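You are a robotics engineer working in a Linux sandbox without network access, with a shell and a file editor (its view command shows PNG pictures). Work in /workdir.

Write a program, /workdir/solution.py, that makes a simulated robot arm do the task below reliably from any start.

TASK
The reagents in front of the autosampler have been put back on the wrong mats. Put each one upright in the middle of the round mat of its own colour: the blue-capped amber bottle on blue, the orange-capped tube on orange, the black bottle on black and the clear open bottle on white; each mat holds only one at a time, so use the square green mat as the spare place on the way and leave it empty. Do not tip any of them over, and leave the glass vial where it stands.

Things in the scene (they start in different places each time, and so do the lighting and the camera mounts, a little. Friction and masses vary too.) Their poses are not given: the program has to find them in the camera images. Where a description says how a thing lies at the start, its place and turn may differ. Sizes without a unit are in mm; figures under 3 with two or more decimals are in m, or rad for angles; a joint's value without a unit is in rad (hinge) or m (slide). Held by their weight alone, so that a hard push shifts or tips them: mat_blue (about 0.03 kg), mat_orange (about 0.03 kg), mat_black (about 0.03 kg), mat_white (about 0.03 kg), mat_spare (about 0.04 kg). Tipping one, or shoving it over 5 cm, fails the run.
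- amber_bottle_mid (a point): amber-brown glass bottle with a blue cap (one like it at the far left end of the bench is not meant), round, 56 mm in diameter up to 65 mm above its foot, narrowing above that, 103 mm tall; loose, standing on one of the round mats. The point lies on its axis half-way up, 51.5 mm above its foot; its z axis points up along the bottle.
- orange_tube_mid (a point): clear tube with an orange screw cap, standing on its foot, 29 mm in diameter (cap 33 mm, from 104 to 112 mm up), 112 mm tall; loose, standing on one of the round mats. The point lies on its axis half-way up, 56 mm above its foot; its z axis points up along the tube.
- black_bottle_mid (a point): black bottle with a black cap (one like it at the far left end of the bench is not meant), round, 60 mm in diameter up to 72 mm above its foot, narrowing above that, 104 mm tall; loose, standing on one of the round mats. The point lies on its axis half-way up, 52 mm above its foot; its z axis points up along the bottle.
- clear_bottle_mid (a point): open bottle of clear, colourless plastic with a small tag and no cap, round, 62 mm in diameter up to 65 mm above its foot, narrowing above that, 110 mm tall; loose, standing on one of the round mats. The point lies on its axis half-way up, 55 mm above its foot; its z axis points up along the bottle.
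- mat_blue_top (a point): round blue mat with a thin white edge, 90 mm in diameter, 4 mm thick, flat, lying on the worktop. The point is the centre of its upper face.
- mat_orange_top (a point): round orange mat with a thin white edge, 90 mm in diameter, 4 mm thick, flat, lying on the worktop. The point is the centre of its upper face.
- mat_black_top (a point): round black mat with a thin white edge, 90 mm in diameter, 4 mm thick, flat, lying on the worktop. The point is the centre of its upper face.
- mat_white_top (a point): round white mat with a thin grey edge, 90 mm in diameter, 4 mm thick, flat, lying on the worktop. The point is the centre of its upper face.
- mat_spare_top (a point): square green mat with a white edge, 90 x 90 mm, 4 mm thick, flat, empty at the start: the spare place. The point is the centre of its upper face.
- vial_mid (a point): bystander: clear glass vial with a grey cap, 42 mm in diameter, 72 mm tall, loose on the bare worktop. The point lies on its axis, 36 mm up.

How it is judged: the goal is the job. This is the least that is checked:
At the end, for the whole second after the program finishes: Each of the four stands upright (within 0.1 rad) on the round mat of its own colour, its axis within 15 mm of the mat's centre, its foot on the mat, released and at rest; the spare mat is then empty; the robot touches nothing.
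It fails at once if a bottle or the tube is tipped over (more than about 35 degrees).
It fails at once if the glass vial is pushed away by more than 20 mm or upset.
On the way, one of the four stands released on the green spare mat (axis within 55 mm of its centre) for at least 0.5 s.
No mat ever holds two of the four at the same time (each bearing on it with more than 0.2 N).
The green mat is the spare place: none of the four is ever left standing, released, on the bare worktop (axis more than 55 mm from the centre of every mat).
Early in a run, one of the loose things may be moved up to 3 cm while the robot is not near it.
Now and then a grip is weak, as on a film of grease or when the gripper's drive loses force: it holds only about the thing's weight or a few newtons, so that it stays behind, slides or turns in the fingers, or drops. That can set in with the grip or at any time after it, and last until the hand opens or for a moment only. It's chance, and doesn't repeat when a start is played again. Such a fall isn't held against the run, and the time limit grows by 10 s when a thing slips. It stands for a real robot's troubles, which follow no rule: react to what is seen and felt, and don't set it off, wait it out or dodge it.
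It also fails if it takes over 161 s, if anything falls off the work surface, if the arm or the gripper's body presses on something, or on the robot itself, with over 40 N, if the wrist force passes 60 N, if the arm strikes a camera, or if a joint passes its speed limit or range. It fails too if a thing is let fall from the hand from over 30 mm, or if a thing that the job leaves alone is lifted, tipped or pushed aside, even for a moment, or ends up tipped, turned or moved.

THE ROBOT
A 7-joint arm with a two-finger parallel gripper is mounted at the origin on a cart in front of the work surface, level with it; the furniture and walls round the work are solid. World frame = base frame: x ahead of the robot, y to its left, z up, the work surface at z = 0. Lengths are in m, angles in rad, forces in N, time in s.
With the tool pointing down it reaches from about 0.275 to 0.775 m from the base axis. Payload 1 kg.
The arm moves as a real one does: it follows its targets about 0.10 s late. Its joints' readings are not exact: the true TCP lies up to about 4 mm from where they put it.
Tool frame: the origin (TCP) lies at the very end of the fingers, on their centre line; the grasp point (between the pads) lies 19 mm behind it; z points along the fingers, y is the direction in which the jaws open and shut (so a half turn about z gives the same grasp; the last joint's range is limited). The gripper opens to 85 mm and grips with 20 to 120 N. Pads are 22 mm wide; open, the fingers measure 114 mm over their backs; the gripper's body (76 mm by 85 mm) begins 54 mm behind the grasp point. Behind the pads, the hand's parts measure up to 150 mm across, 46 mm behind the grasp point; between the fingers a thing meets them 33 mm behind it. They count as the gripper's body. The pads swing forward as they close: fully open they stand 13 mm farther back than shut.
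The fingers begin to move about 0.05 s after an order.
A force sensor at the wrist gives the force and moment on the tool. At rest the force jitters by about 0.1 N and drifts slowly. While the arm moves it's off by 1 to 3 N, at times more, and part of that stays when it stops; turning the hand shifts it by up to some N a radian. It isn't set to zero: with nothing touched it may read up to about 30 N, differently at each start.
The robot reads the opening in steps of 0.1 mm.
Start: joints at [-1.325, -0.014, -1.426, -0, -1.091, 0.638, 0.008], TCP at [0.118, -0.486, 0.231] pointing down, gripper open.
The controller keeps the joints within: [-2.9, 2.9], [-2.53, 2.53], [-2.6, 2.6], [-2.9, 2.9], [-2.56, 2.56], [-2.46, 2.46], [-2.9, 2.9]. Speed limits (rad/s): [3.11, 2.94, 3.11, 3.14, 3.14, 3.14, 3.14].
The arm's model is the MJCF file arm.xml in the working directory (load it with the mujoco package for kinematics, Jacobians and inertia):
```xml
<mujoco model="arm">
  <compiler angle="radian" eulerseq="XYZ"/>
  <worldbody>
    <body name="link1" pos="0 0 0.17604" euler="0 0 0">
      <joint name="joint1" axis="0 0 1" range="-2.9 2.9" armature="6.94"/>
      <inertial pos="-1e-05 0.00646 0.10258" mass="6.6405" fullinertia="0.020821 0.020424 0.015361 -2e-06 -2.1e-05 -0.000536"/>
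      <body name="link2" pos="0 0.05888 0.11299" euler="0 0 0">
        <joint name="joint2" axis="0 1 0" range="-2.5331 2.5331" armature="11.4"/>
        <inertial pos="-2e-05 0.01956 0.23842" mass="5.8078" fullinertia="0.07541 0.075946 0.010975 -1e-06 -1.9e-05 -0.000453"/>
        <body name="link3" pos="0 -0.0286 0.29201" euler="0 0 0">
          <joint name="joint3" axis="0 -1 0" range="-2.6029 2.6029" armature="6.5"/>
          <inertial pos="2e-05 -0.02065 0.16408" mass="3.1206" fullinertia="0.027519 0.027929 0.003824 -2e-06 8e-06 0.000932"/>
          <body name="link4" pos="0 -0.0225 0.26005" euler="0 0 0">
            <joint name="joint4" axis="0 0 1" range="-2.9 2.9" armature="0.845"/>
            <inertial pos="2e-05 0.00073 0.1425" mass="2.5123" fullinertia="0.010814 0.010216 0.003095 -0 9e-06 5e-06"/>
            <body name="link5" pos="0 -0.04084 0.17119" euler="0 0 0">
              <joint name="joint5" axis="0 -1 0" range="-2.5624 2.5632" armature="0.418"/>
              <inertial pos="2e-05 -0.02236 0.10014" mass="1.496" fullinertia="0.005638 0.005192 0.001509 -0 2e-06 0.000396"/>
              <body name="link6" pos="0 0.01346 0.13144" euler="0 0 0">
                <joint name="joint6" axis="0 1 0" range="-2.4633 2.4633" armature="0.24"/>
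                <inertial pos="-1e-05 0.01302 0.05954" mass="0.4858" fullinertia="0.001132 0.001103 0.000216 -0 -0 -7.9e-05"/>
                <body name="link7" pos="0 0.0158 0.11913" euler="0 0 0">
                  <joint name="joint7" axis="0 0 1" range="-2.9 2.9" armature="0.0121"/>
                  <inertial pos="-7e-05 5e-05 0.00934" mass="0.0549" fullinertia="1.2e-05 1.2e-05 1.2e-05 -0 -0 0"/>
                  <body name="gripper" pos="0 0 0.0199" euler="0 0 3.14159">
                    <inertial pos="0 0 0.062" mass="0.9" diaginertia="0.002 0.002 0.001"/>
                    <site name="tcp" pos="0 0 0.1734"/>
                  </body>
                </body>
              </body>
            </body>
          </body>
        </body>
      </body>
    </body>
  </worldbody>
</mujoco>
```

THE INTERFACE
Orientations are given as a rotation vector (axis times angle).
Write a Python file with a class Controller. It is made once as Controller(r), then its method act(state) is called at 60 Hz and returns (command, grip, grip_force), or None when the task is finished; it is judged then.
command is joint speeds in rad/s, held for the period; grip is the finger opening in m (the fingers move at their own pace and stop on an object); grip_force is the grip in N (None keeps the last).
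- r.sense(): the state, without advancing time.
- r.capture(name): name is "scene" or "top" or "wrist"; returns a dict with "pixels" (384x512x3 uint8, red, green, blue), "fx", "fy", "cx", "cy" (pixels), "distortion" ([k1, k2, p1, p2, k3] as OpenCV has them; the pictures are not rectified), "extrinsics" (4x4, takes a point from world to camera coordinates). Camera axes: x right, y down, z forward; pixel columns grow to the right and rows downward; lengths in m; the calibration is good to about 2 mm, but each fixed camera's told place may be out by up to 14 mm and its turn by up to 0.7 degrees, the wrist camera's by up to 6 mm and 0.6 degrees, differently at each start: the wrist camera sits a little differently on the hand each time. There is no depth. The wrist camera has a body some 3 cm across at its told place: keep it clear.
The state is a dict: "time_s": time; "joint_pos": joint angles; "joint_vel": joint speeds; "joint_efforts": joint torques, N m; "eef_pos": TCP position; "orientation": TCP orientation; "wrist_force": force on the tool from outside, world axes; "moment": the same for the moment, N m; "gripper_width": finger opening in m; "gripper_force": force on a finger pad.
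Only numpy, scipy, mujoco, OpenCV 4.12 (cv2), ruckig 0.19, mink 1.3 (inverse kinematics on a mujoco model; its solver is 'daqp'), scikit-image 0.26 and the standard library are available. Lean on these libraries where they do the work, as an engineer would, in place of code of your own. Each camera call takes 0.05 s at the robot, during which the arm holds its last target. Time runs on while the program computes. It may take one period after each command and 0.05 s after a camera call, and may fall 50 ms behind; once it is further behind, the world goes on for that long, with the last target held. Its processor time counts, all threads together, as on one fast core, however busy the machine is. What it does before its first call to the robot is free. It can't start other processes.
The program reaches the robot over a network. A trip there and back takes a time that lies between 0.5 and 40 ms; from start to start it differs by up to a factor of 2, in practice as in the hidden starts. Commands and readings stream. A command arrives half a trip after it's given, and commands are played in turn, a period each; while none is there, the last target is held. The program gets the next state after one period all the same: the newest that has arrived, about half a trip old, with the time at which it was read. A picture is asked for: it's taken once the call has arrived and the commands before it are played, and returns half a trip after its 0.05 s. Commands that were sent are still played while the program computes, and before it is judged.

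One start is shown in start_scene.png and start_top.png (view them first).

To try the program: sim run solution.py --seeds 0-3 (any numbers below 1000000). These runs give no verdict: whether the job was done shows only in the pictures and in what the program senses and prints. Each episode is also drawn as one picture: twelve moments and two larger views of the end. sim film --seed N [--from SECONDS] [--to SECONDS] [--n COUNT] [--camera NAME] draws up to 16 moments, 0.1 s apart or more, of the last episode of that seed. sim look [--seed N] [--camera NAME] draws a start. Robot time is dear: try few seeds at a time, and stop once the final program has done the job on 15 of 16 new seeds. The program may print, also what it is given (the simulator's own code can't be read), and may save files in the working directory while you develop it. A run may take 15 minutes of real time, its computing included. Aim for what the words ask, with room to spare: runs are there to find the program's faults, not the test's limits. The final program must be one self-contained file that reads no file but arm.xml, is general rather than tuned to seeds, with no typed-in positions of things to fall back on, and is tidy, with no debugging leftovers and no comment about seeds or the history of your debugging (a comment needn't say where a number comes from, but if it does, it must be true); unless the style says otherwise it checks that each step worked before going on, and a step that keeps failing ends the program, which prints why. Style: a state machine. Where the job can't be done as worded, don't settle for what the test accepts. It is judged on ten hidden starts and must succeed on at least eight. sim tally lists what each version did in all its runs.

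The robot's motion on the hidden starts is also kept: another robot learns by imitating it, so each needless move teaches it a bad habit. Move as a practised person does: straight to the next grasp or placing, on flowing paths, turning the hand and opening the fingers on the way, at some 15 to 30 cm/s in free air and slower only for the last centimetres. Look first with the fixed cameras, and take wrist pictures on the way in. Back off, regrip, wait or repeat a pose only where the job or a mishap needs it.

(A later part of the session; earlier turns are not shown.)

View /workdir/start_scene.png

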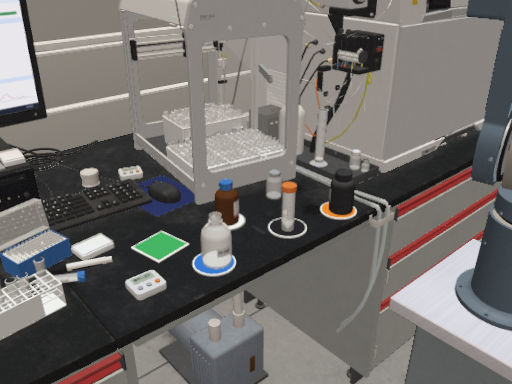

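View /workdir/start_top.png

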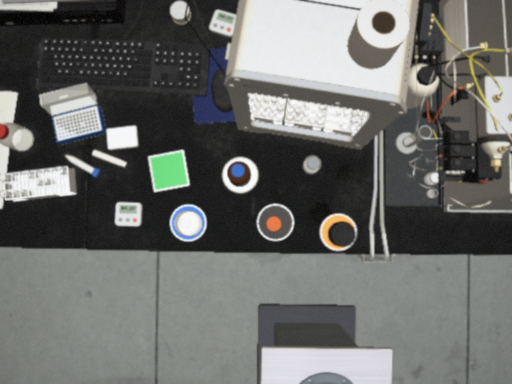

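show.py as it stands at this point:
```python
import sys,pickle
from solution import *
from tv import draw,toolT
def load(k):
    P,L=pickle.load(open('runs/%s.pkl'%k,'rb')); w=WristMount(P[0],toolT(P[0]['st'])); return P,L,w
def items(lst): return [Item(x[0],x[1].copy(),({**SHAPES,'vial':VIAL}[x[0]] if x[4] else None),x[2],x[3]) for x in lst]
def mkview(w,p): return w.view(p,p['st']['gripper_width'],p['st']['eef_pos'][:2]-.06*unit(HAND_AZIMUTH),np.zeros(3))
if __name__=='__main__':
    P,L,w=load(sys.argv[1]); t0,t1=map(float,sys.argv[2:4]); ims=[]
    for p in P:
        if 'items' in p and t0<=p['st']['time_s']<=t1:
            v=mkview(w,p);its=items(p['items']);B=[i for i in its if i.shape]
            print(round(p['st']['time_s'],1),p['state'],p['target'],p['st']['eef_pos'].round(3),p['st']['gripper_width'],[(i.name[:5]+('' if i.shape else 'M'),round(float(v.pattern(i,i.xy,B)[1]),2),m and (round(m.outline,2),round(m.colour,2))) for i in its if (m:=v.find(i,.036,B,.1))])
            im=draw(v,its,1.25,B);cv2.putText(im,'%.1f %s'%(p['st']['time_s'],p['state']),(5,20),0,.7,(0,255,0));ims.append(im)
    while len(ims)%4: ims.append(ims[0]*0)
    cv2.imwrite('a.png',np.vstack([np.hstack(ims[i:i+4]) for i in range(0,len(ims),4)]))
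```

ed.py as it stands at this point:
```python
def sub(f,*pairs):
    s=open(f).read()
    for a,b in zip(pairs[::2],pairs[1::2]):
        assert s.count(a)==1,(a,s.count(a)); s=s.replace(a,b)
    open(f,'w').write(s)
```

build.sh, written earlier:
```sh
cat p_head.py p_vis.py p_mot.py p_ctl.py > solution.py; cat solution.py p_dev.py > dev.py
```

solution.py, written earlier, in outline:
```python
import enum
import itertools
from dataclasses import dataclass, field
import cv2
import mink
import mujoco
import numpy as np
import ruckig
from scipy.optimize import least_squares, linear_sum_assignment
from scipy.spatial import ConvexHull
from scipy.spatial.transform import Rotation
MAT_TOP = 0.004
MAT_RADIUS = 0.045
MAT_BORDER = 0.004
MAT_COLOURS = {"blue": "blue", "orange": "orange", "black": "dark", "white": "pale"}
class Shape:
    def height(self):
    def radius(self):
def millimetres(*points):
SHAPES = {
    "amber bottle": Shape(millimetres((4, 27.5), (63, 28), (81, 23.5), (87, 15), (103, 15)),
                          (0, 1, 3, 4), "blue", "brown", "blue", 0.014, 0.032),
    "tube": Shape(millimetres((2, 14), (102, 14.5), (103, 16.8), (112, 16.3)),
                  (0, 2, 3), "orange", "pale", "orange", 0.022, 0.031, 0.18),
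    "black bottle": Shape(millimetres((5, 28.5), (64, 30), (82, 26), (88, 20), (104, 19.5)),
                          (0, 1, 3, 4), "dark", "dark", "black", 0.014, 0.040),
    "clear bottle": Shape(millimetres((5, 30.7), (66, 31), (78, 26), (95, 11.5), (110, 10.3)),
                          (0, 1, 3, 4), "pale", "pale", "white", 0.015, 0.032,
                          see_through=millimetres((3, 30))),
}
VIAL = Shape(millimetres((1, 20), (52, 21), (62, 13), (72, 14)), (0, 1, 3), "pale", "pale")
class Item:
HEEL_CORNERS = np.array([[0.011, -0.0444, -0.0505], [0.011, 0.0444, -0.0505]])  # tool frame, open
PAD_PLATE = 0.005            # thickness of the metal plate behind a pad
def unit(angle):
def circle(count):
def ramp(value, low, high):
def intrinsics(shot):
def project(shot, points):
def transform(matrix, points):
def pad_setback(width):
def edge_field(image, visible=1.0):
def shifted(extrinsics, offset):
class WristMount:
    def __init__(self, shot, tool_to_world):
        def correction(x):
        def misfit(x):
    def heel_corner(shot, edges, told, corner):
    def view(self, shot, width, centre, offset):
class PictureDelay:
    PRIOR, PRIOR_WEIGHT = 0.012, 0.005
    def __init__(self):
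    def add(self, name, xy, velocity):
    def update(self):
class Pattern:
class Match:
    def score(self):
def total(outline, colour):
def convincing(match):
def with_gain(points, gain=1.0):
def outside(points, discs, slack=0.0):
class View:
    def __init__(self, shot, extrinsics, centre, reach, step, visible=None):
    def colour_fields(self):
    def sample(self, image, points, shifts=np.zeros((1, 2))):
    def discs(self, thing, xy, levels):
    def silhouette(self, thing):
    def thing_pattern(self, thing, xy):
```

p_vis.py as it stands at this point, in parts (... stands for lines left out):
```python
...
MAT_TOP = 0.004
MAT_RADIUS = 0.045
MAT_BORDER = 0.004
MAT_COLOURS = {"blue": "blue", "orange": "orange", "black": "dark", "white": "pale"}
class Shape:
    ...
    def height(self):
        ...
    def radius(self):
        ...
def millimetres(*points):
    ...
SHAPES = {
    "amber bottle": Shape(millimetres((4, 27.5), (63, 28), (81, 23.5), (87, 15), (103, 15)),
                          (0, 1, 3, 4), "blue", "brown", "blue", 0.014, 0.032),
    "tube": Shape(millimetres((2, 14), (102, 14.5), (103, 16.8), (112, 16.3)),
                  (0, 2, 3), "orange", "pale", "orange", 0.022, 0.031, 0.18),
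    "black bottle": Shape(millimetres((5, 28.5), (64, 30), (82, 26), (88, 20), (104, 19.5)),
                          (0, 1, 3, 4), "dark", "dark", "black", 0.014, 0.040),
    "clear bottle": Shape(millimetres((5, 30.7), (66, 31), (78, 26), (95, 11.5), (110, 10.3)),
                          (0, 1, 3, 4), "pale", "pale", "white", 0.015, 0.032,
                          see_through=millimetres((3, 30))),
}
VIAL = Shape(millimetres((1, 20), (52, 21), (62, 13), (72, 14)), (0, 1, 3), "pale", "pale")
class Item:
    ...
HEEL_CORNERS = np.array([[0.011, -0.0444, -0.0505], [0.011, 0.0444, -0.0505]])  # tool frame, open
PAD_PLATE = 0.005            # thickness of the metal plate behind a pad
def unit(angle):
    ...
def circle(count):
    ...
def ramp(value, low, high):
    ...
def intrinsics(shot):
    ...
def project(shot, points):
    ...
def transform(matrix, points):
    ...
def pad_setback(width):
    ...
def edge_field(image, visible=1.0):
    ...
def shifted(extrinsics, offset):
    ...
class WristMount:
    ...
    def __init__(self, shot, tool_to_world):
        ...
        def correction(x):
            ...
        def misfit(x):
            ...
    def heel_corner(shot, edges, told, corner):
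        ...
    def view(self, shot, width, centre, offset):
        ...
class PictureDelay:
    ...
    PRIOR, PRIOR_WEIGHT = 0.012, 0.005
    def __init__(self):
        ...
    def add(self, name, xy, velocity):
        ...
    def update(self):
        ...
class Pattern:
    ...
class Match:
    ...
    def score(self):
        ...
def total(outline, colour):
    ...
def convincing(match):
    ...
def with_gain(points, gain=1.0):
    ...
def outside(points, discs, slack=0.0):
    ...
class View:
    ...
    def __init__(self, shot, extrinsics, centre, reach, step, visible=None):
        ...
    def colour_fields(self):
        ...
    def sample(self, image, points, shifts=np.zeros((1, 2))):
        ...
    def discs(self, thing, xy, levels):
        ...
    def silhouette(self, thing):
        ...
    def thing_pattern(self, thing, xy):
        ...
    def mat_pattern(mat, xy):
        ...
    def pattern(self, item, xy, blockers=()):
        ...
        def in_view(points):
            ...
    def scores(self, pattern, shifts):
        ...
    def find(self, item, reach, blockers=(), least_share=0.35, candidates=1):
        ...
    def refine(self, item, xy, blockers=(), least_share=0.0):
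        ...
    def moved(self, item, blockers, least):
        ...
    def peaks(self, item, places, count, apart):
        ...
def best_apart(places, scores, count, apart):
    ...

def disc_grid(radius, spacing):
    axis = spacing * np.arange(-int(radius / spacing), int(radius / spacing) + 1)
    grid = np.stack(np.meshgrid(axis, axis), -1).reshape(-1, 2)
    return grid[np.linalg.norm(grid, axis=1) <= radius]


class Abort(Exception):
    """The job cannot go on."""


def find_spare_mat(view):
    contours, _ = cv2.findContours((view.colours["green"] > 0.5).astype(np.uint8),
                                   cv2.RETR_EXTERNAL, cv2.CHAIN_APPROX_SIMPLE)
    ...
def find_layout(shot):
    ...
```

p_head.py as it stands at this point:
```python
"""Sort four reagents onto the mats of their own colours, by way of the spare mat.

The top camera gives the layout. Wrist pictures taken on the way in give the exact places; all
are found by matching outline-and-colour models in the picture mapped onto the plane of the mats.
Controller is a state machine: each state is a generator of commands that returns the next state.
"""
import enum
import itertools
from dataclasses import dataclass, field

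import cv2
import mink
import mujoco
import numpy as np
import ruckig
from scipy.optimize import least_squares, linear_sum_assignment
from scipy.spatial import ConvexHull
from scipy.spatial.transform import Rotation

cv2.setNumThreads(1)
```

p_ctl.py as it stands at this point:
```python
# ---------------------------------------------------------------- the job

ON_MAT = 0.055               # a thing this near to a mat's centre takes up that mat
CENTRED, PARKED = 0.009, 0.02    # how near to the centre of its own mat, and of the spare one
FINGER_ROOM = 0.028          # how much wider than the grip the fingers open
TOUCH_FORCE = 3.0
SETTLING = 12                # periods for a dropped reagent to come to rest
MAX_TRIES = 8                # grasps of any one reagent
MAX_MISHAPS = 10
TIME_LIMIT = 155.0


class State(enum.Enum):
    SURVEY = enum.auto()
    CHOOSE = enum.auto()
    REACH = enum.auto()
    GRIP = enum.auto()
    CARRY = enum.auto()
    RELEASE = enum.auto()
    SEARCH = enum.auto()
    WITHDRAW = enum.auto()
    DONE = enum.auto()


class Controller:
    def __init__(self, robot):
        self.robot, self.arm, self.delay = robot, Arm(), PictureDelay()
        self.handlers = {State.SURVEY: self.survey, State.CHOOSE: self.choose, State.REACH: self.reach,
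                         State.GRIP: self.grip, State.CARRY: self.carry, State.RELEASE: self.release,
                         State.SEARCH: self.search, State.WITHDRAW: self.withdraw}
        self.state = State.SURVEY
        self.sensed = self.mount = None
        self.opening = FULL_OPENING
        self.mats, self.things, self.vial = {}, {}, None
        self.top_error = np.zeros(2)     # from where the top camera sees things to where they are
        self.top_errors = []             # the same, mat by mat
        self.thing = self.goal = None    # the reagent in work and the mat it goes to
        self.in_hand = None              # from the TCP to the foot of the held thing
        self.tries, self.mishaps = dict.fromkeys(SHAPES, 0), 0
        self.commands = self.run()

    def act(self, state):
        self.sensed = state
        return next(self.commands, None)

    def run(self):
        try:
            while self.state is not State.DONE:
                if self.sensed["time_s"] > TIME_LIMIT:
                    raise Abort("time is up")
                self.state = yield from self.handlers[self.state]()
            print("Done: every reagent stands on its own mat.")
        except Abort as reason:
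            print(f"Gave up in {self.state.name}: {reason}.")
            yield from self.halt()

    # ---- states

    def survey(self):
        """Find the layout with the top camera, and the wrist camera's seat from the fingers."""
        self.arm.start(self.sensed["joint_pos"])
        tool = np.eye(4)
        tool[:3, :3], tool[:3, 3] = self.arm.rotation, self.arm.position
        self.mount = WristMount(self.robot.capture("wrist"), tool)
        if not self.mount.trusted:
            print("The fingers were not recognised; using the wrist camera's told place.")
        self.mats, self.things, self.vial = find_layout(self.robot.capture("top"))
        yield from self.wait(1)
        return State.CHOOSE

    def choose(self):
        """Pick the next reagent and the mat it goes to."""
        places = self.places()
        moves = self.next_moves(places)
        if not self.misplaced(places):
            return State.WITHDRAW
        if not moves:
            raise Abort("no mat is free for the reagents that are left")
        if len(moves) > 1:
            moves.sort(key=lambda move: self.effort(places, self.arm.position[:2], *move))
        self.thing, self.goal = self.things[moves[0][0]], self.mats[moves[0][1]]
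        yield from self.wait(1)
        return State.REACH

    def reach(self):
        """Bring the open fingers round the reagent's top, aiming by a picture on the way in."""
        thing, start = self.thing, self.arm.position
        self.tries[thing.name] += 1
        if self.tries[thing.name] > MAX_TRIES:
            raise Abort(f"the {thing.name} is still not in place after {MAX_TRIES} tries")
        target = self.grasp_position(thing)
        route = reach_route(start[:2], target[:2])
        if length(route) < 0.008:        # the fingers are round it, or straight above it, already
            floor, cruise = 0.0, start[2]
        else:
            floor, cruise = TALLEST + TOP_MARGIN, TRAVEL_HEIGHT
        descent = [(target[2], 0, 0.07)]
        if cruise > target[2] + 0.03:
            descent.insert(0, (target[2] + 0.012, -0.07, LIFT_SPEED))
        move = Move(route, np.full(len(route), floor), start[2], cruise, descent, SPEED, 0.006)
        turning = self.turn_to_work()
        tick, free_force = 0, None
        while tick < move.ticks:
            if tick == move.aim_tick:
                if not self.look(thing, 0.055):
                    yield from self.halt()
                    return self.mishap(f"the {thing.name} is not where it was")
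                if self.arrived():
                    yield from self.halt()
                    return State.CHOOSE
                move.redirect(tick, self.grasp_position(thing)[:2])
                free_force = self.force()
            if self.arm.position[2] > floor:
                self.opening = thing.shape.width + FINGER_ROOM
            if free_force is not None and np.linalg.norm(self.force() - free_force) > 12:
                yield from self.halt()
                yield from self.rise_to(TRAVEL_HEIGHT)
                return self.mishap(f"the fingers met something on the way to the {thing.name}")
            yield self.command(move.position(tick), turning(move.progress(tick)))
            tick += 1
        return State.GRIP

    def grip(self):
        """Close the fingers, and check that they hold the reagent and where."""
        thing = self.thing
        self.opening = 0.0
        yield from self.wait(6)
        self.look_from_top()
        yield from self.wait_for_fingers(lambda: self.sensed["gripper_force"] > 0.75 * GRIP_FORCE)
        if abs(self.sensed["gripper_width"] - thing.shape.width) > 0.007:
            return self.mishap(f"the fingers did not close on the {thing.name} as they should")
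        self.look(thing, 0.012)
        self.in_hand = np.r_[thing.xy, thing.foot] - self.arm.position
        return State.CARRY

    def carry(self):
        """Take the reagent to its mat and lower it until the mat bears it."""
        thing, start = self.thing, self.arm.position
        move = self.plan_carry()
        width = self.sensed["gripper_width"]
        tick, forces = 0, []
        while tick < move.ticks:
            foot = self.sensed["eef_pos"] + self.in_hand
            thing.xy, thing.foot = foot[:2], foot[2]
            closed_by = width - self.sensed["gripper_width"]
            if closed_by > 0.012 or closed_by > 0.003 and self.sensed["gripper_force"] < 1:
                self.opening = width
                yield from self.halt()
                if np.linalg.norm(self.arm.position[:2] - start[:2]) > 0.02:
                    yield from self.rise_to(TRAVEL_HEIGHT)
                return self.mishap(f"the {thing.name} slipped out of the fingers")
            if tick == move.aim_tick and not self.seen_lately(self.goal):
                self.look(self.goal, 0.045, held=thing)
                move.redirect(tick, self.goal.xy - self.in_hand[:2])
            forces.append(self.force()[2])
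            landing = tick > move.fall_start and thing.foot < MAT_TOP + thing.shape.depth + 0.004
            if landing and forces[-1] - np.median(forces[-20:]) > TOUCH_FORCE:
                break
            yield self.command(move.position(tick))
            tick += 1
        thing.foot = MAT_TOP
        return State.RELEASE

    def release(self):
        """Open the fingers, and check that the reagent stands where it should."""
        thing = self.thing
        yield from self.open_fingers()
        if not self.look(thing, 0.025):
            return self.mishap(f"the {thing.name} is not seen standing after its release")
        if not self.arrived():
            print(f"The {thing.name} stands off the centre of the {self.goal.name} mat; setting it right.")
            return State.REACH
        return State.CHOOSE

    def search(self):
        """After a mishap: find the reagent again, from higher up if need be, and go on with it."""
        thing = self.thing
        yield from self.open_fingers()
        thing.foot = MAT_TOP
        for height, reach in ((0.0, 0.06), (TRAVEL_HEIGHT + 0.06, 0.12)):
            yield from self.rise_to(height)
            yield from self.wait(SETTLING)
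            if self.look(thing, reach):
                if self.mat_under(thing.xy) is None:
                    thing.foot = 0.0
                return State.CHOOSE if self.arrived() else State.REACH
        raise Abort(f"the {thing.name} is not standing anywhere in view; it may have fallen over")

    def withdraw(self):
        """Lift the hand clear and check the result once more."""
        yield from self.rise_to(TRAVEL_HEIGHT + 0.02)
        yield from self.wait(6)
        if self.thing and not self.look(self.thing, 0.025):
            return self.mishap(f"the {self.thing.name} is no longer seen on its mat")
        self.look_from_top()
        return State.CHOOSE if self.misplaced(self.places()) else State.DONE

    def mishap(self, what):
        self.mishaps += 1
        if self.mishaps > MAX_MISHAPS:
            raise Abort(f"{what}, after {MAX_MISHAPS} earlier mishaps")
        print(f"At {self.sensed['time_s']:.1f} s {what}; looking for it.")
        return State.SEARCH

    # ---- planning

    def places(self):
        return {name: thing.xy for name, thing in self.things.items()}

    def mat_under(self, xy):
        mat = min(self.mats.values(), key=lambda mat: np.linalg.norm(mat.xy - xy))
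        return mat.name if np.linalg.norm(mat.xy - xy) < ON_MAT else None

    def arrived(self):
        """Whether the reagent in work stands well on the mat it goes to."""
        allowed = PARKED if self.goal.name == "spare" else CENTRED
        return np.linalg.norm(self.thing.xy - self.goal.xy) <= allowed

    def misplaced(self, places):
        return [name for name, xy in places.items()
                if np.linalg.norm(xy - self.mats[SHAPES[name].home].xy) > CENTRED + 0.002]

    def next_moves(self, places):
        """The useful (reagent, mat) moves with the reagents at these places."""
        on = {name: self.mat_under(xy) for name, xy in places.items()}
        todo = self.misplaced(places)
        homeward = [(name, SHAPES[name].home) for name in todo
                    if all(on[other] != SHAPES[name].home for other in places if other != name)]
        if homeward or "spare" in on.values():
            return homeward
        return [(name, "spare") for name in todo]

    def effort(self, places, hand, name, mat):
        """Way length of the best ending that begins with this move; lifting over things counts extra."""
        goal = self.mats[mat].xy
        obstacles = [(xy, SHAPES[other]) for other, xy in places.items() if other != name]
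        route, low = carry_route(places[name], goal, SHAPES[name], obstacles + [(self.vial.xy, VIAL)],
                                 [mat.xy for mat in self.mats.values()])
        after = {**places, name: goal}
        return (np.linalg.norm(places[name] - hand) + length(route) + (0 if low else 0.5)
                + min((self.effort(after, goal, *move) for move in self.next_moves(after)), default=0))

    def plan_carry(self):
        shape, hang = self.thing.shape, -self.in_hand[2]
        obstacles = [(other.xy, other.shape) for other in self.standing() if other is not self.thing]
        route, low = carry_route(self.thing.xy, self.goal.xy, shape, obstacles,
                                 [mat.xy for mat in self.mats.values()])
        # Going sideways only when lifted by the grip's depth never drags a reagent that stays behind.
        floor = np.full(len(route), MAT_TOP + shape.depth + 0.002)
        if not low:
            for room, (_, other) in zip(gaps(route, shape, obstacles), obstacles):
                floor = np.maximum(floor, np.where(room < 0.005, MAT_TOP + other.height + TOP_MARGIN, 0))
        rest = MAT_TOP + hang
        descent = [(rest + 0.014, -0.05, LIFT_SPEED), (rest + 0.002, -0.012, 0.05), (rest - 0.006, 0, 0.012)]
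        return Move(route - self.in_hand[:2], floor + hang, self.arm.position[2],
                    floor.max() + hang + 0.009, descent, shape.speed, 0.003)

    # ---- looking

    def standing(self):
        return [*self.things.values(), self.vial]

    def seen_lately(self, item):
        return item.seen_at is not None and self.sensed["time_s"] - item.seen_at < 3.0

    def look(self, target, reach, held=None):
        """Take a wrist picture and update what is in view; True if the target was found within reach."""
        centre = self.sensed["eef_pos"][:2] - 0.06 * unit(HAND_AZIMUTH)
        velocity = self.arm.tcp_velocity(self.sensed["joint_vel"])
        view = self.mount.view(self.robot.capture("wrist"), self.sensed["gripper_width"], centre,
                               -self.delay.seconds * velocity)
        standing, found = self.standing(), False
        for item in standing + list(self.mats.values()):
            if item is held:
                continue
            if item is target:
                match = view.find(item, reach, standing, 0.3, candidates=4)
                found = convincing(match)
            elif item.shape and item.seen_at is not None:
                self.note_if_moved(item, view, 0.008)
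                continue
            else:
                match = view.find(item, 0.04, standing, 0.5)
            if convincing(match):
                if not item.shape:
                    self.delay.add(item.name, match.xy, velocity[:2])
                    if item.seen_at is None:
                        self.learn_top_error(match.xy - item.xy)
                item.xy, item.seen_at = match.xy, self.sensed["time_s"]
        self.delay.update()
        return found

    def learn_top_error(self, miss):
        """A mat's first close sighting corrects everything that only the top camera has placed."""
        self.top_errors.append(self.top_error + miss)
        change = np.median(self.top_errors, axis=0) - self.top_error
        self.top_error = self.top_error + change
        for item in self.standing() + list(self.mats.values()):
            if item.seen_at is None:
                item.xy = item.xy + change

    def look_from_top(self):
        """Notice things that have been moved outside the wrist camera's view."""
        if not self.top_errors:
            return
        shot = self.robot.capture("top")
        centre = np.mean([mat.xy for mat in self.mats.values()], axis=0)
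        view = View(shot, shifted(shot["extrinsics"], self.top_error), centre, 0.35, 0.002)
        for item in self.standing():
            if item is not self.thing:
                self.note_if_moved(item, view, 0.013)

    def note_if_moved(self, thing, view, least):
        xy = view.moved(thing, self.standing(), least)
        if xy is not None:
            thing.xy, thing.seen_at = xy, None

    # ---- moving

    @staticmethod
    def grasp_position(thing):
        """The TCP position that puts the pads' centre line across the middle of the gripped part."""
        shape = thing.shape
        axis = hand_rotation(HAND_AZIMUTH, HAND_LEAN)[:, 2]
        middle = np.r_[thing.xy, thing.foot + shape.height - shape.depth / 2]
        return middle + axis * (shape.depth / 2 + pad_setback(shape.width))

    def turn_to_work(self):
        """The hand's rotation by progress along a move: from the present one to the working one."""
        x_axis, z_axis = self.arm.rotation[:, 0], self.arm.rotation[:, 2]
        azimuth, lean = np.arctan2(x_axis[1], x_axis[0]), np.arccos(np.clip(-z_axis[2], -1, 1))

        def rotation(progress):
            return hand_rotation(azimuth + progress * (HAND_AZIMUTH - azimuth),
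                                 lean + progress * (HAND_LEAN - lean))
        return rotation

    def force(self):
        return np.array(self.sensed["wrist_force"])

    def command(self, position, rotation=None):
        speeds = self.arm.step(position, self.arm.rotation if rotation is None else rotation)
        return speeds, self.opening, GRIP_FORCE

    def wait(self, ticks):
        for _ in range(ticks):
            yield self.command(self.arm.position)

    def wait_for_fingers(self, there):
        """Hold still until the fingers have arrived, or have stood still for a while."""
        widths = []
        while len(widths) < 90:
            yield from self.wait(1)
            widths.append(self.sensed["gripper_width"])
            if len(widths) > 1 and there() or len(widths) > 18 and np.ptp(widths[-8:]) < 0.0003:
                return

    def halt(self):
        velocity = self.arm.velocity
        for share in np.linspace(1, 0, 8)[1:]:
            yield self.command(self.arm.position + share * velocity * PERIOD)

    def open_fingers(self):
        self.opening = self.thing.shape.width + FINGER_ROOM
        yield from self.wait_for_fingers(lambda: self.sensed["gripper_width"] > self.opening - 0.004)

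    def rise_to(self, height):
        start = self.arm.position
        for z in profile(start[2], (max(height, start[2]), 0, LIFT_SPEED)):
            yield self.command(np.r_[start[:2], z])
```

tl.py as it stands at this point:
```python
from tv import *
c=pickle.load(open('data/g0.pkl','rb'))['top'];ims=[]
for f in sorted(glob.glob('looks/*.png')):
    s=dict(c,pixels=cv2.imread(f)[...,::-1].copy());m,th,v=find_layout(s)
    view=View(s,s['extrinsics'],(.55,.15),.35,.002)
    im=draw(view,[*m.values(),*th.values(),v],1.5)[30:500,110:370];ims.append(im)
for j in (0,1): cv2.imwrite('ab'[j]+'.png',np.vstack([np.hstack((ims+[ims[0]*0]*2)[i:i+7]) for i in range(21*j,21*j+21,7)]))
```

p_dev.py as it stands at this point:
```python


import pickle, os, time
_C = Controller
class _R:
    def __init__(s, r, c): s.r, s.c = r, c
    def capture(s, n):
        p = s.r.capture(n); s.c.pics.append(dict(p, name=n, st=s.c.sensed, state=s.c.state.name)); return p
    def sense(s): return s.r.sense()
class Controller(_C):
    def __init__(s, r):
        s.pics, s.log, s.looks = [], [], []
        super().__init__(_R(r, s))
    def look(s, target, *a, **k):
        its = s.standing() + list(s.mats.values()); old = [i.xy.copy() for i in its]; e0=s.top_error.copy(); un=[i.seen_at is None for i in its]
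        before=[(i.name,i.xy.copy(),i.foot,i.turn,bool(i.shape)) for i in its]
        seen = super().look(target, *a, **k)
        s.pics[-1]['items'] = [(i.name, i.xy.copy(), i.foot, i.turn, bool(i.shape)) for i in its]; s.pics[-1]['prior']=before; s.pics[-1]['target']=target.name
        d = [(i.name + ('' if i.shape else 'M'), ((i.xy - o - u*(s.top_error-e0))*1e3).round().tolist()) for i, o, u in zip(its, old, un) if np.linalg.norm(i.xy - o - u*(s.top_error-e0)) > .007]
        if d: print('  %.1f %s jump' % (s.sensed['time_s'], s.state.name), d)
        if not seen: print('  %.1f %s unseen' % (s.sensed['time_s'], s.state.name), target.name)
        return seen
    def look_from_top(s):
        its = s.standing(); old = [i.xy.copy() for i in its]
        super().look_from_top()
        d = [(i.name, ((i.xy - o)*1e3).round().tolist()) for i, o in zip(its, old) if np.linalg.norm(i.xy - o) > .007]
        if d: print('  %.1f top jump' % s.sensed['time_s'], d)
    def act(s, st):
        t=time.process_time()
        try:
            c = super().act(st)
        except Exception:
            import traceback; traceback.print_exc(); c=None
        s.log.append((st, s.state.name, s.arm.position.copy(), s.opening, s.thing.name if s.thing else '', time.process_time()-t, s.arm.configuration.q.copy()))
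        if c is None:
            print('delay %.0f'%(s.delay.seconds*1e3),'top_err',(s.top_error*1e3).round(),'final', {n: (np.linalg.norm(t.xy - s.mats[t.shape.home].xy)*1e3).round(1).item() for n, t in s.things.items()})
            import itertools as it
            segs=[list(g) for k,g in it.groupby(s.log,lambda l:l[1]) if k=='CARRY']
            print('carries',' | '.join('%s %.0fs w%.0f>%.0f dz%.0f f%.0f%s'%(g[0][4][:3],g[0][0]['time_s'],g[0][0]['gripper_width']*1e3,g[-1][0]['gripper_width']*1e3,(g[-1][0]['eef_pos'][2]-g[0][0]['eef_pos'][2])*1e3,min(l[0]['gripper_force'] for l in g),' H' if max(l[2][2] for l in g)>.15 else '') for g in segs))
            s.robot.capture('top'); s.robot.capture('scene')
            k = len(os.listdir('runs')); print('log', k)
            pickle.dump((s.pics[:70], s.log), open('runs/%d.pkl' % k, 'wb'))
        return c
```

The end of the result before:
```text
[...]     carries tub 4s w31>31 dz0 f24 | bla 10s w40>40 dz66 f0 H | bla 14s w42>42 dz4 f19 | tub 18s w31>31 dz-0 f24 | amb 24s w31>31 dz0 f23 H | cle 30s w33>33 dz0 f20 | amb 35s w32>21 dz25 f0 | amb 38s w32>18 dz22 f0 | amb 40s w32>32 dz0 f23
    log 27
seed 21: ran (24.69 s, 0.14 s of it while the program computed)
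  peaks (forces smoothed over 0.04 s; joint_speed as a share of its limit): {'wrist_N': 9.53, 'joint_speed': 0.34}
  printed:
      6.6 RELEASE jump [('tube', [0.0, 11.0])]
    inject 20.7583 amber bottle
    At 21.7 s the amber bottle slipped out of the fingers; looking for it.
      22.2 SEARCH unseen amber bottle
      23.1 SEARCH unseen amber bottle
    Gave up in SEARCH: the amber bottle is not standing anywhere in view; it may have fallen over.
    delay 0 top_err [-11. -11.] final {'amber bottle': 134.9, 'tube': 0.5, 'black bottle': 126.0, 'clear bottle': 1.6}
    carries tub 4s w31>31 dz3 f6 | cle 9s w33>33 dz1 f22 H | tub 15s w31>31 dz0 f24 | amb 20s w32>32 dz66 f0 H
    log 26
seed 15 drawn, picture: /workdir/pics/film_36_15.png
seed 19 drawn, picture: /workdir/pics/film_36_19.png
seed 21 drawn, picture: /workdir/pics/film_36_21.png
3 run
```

```bash
cd /workdir; sim film --seed 15 --from 4.8 --to 6.3 --n 16 --camera scene;  sim film --seed 21 --from 20.6 --to 22.1 --n 16 --camera wrist; python show.py 27 11 17
```

```text
picture: /workdir/pics/part_1_15.png
picture: /workdir/pics/part_2_21.png
12.1 SEARCH black bottle [0.467 0.157 0.159] 0.06804 [('tube', 0.28, (0.72, 0.0)), ('black', 1.0, (0.34, 1.0)), ('clear', 0.4, (0.78, 1.0)), ('vial', 1.0, (0.61, 1.0)), ('whiteM', 0.22, (0.77, 1.0)), ('blackM', 0.85, (0.74, 0.99)), ('blueM', 0.69, (0.73, 1.0)), ('orangM', 0.45, (0.83, 1.0)), ('spareM', 0.57, (0.64, 1.0))]
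12.5 REACH black bottle [0.464 0.17  0.154] 0.06804 [('tube', 0.24, (0.69, 0.0)), ('black', 1.0, (0.32, 1.0)), ('clear', 0.48, (0.62, 1.0)), ('vial', 1.0, (0.62, 1.0)), ('whiteM', 0.27, (0.78, 1.0)), ('blackM', 0.83, (0.61, 0.99)), ('blueM', 0.62, (0.5, 1.0)), ('orangM', 0.53, (0.63, 1.0)), ('spareM', 0.55, (0.55, 1.0))]
13.7 GRIP black bottle [0.479 0.219 0.088] 0.042462 [('black', 0.8, (0.32, 0.99)), ('clear', 0.16, (0.76, 0.0)), ('whiteM', 0.27, (0.89, 1.0)), ('blackM', 0.61, (0.78, 1.0)), ('blueM', 0.15, (0.81, 0.97)), ('orangM', 0.94, (0.85, 0.98))]
15.4 RELEASE black bottle [0.464 0.152 0.091] 0.064512 [('black', 0.97, (0.48, 1.0)), ('vial', 0.24, (0.77, 1.0)), ('blackM', 0.62, (0.83, 1.0)), ('blueM', 0.58, (0.75, 1.0)), ('orangM', 0.27, (0.81, 1.0)), ('spareM', 0.41, (0.57, 0.99))]
16.6 REACH tube [0.468 0.022 0.161] 0.058968 [('tube', 0.82, (0.51, 1.0)), ('black', 0.56, (0.4, 1.0)), ('clear', 0.19, (0.72, 0.0)), ('vial', 0.57, (0.62, 1.0)), ('blackM', 0.34, (0.39, 0.94)), ('blueM', 0.46, (0.48, 1.0)), ('spareM', 0.83, (0.55, 1.0))]
```

View /workdir/pics/part_1_15.png

View /workdir/pics/part_2_21.png

View /workdir/a.png

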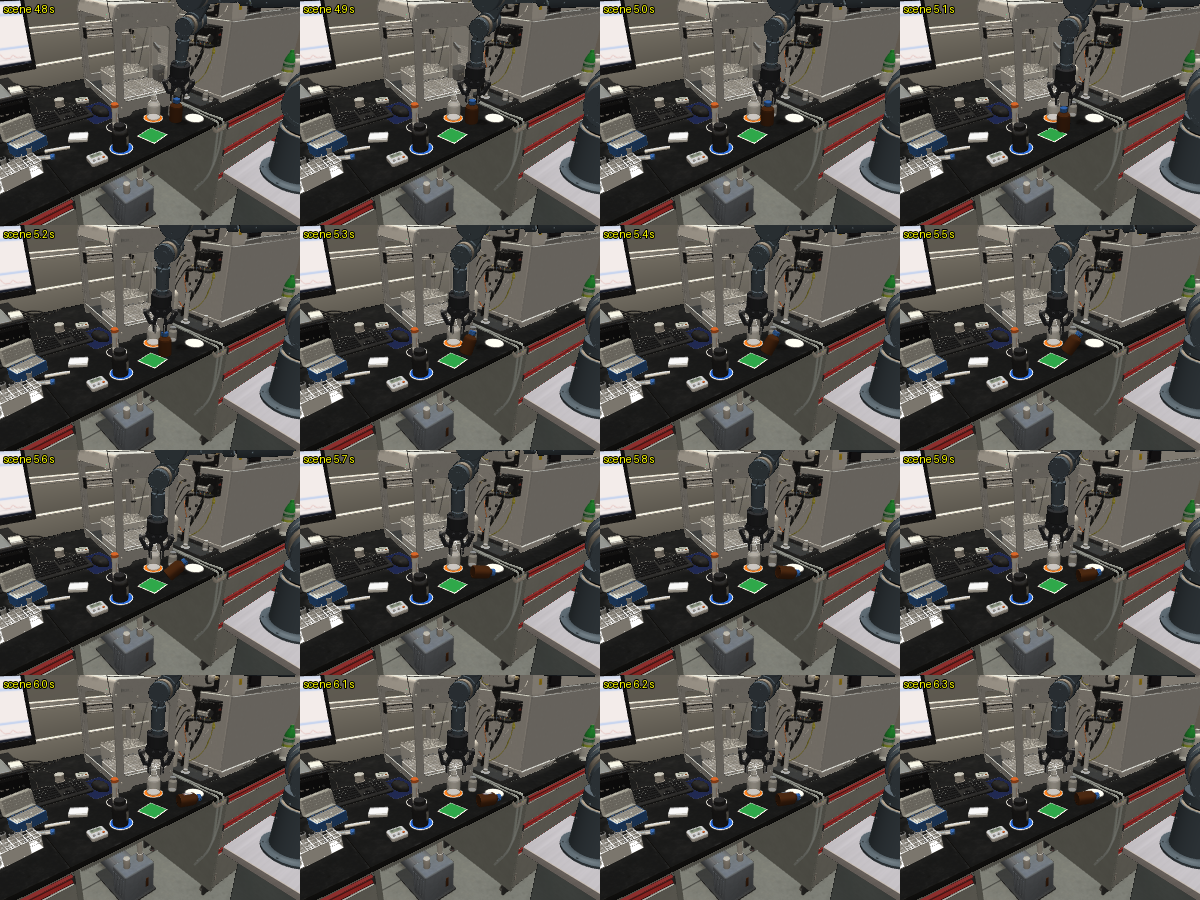

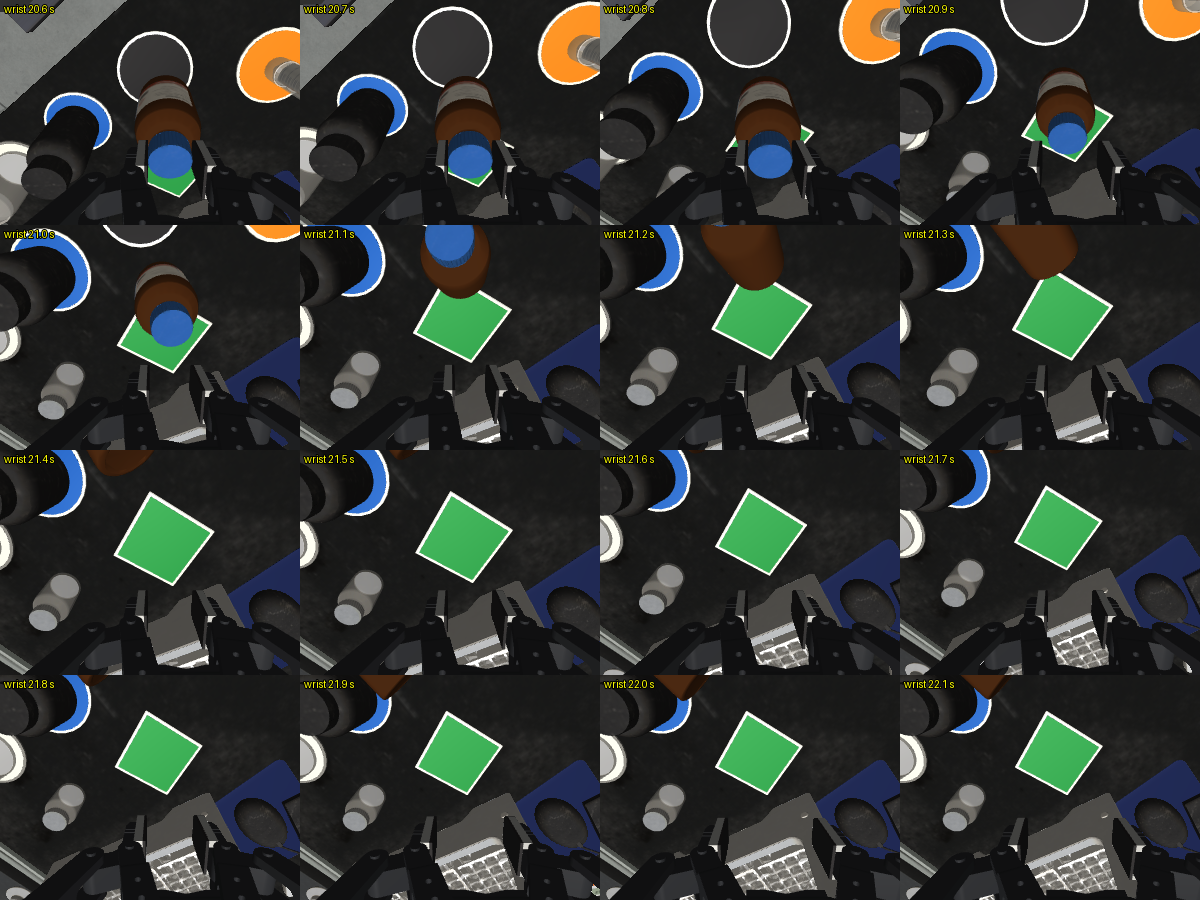

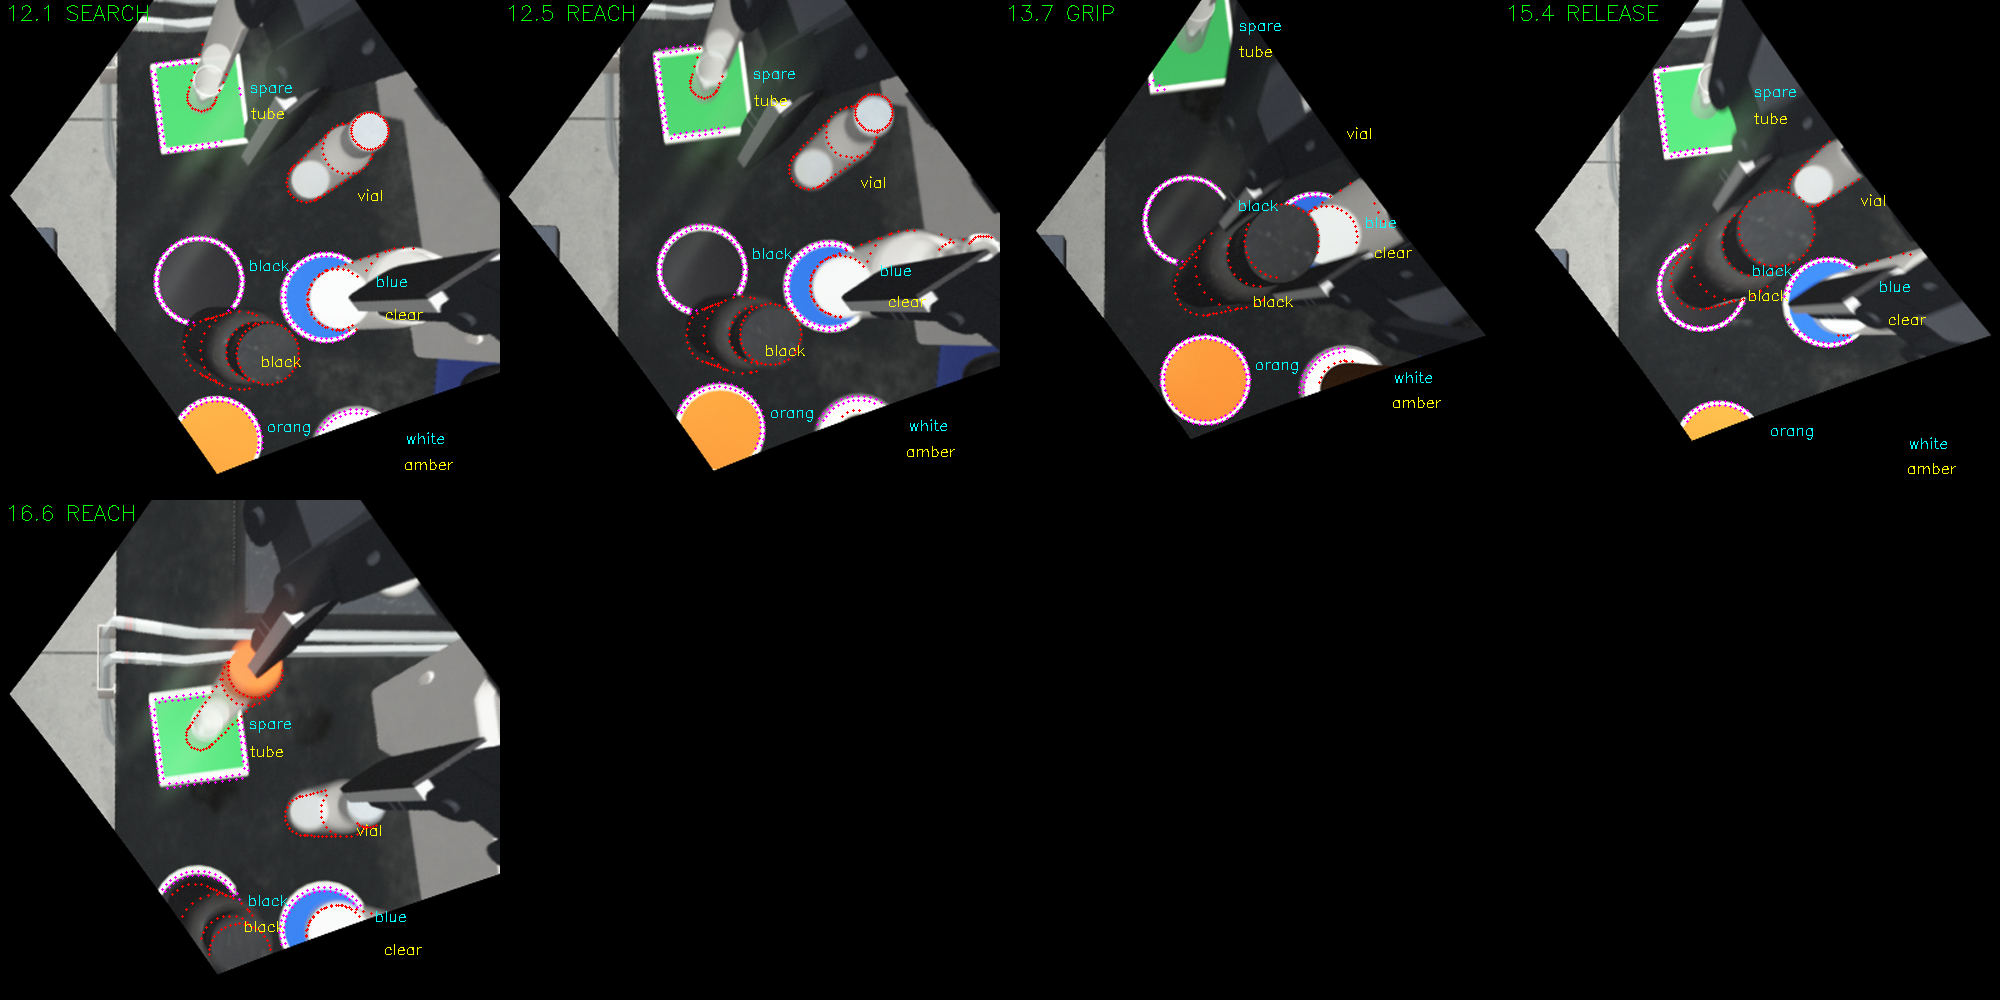

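```bash
cd /workdir; cat > ev.py <<'E'
import sys,pickle,numpy as np,itertools as it
n=0
for k in sys.argv[1:]:
    try: P,L=pickle.load(open('runs/%s.pkl'%k,'rb'))
    except Exception: continue
    for s,g in it.groupby(L,lambda l:l[1]):
        if s!='CARRY': continue
        g=list(g);n+=1;t=np.array([l[0]['time_s'] for l in g]);t-=t[0];w=np.array([l[0]['gripper_width'] for l in g])*1e3;f=np.array([l[0]['gripper_force'] for l in g])
        odd=((f<16)|(w<w[min(3,len(w)-1)]-1.8))&(t>.05)
        if odd.any():
            i=odd.argmax();print(k,g[0][4][:5],'onset %.2f of %.2f'%(t[i],t[-1]),'weak for %.2f'%((f<16).sum()/60),'w',w[i::8].round(0)[:12],'f',f[i::8].round(0)[:12])
print(n)
E
python ev.py {0..24} 26 27
```

```text
4 black onset 0.27 of 2.08 weak for 0.15 w [41. 40. 39. 39. 39. 39. 39. 39. 39. 39. 39. 39.] f [15. 11. 23. 24. 23. 23. 23. 23. 23. 23. 24. 23.]
6 tube onset 0.57 of 1.60 weak for 0.02 w [31. 31. 31. 31. 31. 31. 31. 31.] f [14. 25. 25. 25. 25. 25. 25. 25.]
6 amber onset 0.38 of 1.58 weak for 0.00 w [29. 26. 26. 26. 26. 26. 26. 26. 26.] f [25. 24. 24. 24. 24. 24. 24. 24. 24.]
10 black onset 0.43 of 0.62 weak for 0.12 w [38. 26.] f [25.  0.]
12 clear onset 0.40 of 0.55 weak for 0.05 w [29. 13.] f [25.  0.]
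13 amber onset 0.40 of 0.60 weak for 0.08 w [29. 22.] f [25.  1.]
13 black onset 0.25 of 0.63 weak for 0.40 w [40. 41. 35.] f [13.  4.  0.]
15 clear onset 0.38 of 0.55 weak for 0.05 w [30. 17.] f [25.  3.]
17 tube onset 0.68 of 3.32 weak for 0.10 w [32. 31. 31. 31. 31. 31. 31. 31. 31. 31. 31. 31.] f [14. 25. 25. 25. 25. 25. 25. 25. 25. 25. 25. 25.]
20 amber onset 0.33 of 0.60 weak for 0.13 w [30. 24. 17.] f [25. 26.  0.]
22 amber onset 0.98 of 1.50 weak for 0.02 w [31. 28. 28. 28.] f [ 3. 25. 25. 25.]
22 tube onset 0.27 of 1.93 weak for 0.10 w [31. 31. 31. 31. 31. 31. 31. 31. 31. 31. 31. 31.] f [14. 25. 25. 25. 25. 25. 25. 25. 25. 25. 25. 25.]
26 tube onset 0.43 of 2.46 weak for 0.08 w [31. 31. 31. 31. 31. 31. 31. 31. 31. 31. 31. 31.] f [14. 25. 25. 25. 25. 25. 25. 25. 25. 25. 25. 25.]
26 amber onset 0.93 of 1.83 weak for 0.92 w [33. 36. 21. 32. 32. 32. 32.] f [4. 0. 0. 0. 0. 0. 0.]
27 black onset 0.95 of 1.85 weak for 0.92 w [41. 44. 29. 40. 40. 40. 40.] f [3. 0. 0. 0. 0. 0. 0.]
27 amber onset 0.22 of 0.58 weak for 0.38 w [33. 32. 23.] f [15.  2.  0.]
27 amber onset 0.34 of 0.61 weak for 0.13 w [30. 25. 18.] f [25. 24.  0.]
149
```

```bash
cd /workdir; python - <<'E'
from ed import sub
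s=open('p_vis.py').read()
a=s.index('class Abort');s=s[:a]+'''def in_reach(xy):
    distance = np.linalg.norm(xy, axis=-1)
    return (distance > 0.275) & (distance < 0.775)


def find_spare_mat(view):
    contours, _ = cv2.findContours((view.colours["green"] > 0.5).astype(np.uint8),
                                   cv2.RETR_EXTERNAL, cv2.CHAIN_APPROX_SIMPLE)
    for blob in sorted(contours, key=cv2.contourArea, reverse=True):
        centre, sides, degrees = cv2.minAreaRect(blob)
        xy = view.origin + view.step * np.array(centre)
        if in_reach(xy) and np.allclose(view.step * np.array(sides), 2 * MAT_RADIUS, atol=0.025):
            return Item("spare", xy, turn=np.radians(degrees))
    raise Abort("the green mat is not to be seen")


def find_round_mats(view, places):
    """The four round mats, not yet told apart."""
    probe = Item("", places.mean(0))
    matches = [view.find(Item("", xy), 0.006) for xy in view.peaks(probe, places, 4, 2 * MAT_RADIUS)]
    if any(match is None or match.score < 0.5 for match in matches):
        raise Abort("not all four round mats are to be seen")
    return [Item("", match.xy) for match in matches]


def find_reagents(view, mats):
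    """One reagent on each mat, shared out so that they match best."""
    matches = [[view.find(Item(name, mat.xy, shape), 0.035, least_share=0.0, candidates=2) for mat in mats]
               for name, shape in SHAPES.items()]
    _, owners = linear_sum_assignment([[m.outline + 2 * m.colour for m in row] for row in matches], True)
    return {name: Item(name, row[owner].xy, shape)
            for (name, shape), row, owner in zip(SHAPES.items(), matches, owners)}


def name_mats(view, mats, things):
    """Name the round mats by the colour of what the reagents leave uncovered."""
    hidden = np.vstack([view.silhouette(thing) for thing in things])
    shares = []
    for mat in mats:
        face = with_gain(mat.xy + disc_grid(MAT_RADIUS - 0.007, 0.002))
        face = face[outside(face, hidden, 0.002)]
        shares.append([view.sample(view.colours[colour], face).mean() for colour in MAT_COLOURS.values()])
    for mat, index in zip(mats, linear_sum_assignment(shares, True)[1]):
        mat.name = list(MAT_COLOURS)[index]


def find_vial(view, places, mats):
    nearest = np.min([np.linalg.norm(places - mat.xy, axis=1) for mat in mats], axis=0)
    places = places[(nearest > MAT_RADIUS + 0.015) & (nearest < 0.25)]
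    vial = Item("vial", places.mean(0), VIAL, foot=0.0)
    matches = [view.find(replace(vial, xy=xy), 0.01) for xy in view.peaks(vial, places, 5, 0.03)]
    vial.xy = max(filter(None, matches), key=lambda match: match.score).xy
    return vial


def find_layout(shot):
    """Mats, reagents (both by name) and the vial, from a picture of the top camera."""
    below = np.linalg.inv(shot["extrinsics"])[:2, 3]
    view = View(shot, shot["extrinsics"], below, 0.5, 0.002)
    spare = find_spare_mat(view)
    places = spare.xy + disc_grid(0.6, 0.003)
    places = places[in_reach(places) & (abs(places - below) < 0.45).all(1)]
    rounds = find_round_mats(view, places)
    things = find_reagents(view, rounds)
    name_mats(view, rounds, things.values())
    mats = {mat.name: mat for mat in rounds + [spare]}
    return mats, things, find_vial(view, places, mats.values())


'''
open('p_vis.py','w').write(s)
sub('p_head.py','dataclass, field','dataclass, field, replace','cv2.setNumThreads(1)\n','''cv2.setNumThreads(1)


class Abort(Exception):
    """The job cannot go on."""

''')
sub('p_ctl.py','''        if length(route) < 0.008:        # the fingers are round it, or straight above it, already
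            floor, cruise = 0.0, start[2]
        else:
            floor, cruise = TALLEST + TOP_MARGIN, TRAVEL_HEIGHT
''','''        regrip = length(route) < FINGER_ROOM / 2     # the fingers are round it or above it already
        cruise = start[2] if regrip else TRAVEL_HEIGHT
        floor = min(TALLEST + TOP_MARGIN, cruise - 0.002)
''','if not self.look(thing, 0.055):','if not regrip and not self.look(thing, 0.055):',
'''        descent = [(rest + 0.014, -0.05, LIFT_SPEED), (rest + 0.002, -0.012, 0.05), (rest - 0.006, 0, 0.012)]
''','''        # Slow from where a reagent that has slid would touch, slower still where it should touch.
        descent = [(rest + shape.depth, -0.05, LIFT_SPEED), (rest + 0.002, -0.012, 0.05),
                   (rest - 0.006, 0, 0.012)]
''','''            print("Done: every reagent stands on its own mat.")
''','''            print("Done. Off the centres of their mats:",
                  ", ".join(f"{name} {1000 * self.off_centre(name, xy):.0f} mm"
                            for name, xy in self.places().items()))
''','''    def misplaced(self, places):
        return [name for name, xy in places.items()
                if np.linalg.norm(xy - self.mats[SHAPES[name].home].xy) > CENTRED + 0.002]
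''','''    def off_centre(self, name, xy):
        return np.linalg.norm(xy - self.mats[SHAPES[name].home].xy)

    def misplaced(self, places):
        """The reagents yet to be moved; the leeway keeps noise from undoing an accepted placing."""
        return [name for name, xy in places.items() if self.off_centre(name, xy) > CENTRED + 0.002]
''','free_force) > 12:','free_force) > BUMP_FORCE:','TOUCH_FORCE = 3.0','TOUCH_FORCE, BUMP_FORCE = 3.0, 12.0')
E
sh build.sh; cat > tm.py <<'E'
from show import *
import dataclasses as dc,collections
rng=np.random.default_rng(0);C=collections.Counter()
for k in sys.argv[1:]:
    P,L,w=load(k);m,th,v=find_layout(P[1]);last=None
    for p in P[2:-2]:
        if 'items' in p: last=items(p['items']);tg=p['target']
        if p['name']=='top':
            e=np.median([i.xy-m[i.name].xy for i in last[5:]],0);view=View(p,shifted(p['extrinsics'],e),np.mean([i.xy for i in last[5:]],0),.35,.002);least=.013
        else: view=mkview(w,p);least=.008
        if p['state']=='CARRY': continue
        for j,i in enumerate(last[:5]):
            if i.name==tg: continue
            if view.moved(i,last[:5],least) is not None: C[p['name'],'false']+=1;print(k,p['st']['time_s'],p['name'],i.name)
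            d=dc.replace(i,xy=i.xy+.028*unit(rng.uniform(0,7)));r=view.moved(d,last[:j]+last[j+1:5],least)
            C[p['name'],'unseen' if r is None else 'ok' if np.linalg.norm(r-i.xy)<.009 else 'wrong']+=1
print(sorted(C.items()))
E
python tm.py 17 18 20 21 22 23 24 26
cat > tl2.py <<'E'
from solution import *
import pickle,glob
c=pickle.load(open('data/g0.pkl','rb'))['top'];S=[dict(c,pixels=cv2.imread(f)[...,::-1].copy()) for f in sorted(glob.glob('looks/*.png'))]
for k in range(28):
    try: S.append(pickle.load(open('runs/%d.pkl'%k,'rb'))[0][1])
    except EOFError: pass
ab=Controller(None);lows=n=0
for s in S:
    ab.mats,ab.things,ab.vial=find_layout(s);on={k:ab.mat_under(t.xy) for k,t in ab.things.items()}
    off=max(np.linalg.norm(t.xy-ab.mats[on[k]].xy) for k,t in ab.things.items())
    print(''.join(v[:3]+' ' for v in on.values()),round(off*1e3),(ab.vial.xy*100).round().astype(int),end=' | ')
E
python tl2.py
```

```text
24 28.5083 top black bottle
[(('top', 'false'), 1), (('top', 'ok'), 173), (('top', 'unseen'), 25), (('top', 'wrong'), 6), (('wrist', 'ok'), 45), (('wrist', 'unseen'), 513), (('wrist', 'wrong'), 2)]
bla whi ora blu  16 [58  1] | whi bla ora blu  10 [58 -4] | whi bla blu ora  14 [59  6] | bla whi blu ora  6 [57  3] | whi bla blu ora  9 [62 -2] | whi bla ora blu  9 [61  6] | bla whi blu ora  9 [58  8] | whi bla blu ora  8 [56 -4] | bla whi ora blu  10 [60  2] | whi bla blu ora  15 [57  5] | whi bla blu ora  15 [56  5] | whi bla ora blu  15 [58  4] | bla whi ora blu  11 [60  1] | bla whi ora blu  10 [60  3] | bla whi ora blu  16 [60  4] | whi bla ora blu  7 [58  7] | bla whi blu ora  8 [56  3] | bla whi blu ora  7 [59  8] | whi bla ora blu  18 [59  1] | bla whi blu ora  6 [59  6] | whi bla ora blu  14 [60  9] | bla whi ora blu  14 [59  0] | whi bla ora blu  7 [62  7] | whi bla blu ora  10 [61  5] | whi bla ora blu  6 [58  5] | bla whi ora blu  6 [58 10] | whi bla ora blu  12 [58 12] | whi bla ora blu  5 [58  1] | whi bla ora blu  9 [64 17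] | bla whi blu ora  14 [59  5] | whi bla blu ora  6 [60  2] | whi bla blu ora  8 [58 -3] | bla whi ora blu  10 [62  6] | bla whi ora blu  16 [59  3] | bla whi ora blu  7 [59  2] | bla whi blu ora  7 [58  3] | bla whi blu ora  13 [59  6] | bla whi ora blu  8 [62  4] | whi bla blu ora  13 [59  2] | bla whi ora blu  10 [58  7] | bla whi ora blu  14 [56  7] | whi bla ora blu  13 [57 -1] | bla whi ora blu  11 [60 -2] | bla whi ora blu  14 [56  7] | bla whi blu ora  14 [57  4] | whi bla ora blu  13 [57 -1] | bla whi blu ora  15 [58  4] | bla whi ora blu  6 [60  1] | bla whi ora blu  5 [60 -1] | whi bla ora blu  6 [59  5] | bla whi blu ora  10 [59 -4] | bla whi ora blu  14 [60  3] | bla whi ora blu  6 [59  8] | whi bla ora blu  12 [58  3] | whi bla ora blu  9 [61  6] | bla whi blu ora  6 [57  1] | bla whi ora blu  15 [56  1] | whi bla ora blu  8 [60  3] | whi bla blu ora  5 [55  1] | whi bla ora blu  9 [61  6] | bla whi blu ora  6 [58 -4] | whi bla blu ora  7 [59  2] | whi bla ora blu  8 [59  6] | bla whi ora blu  16 [58 -3] | whi bla blu ora  5 [55  1] | bla whi blu ora  7 [57  7] | whi bla ora blu  8 [59  6] |
```

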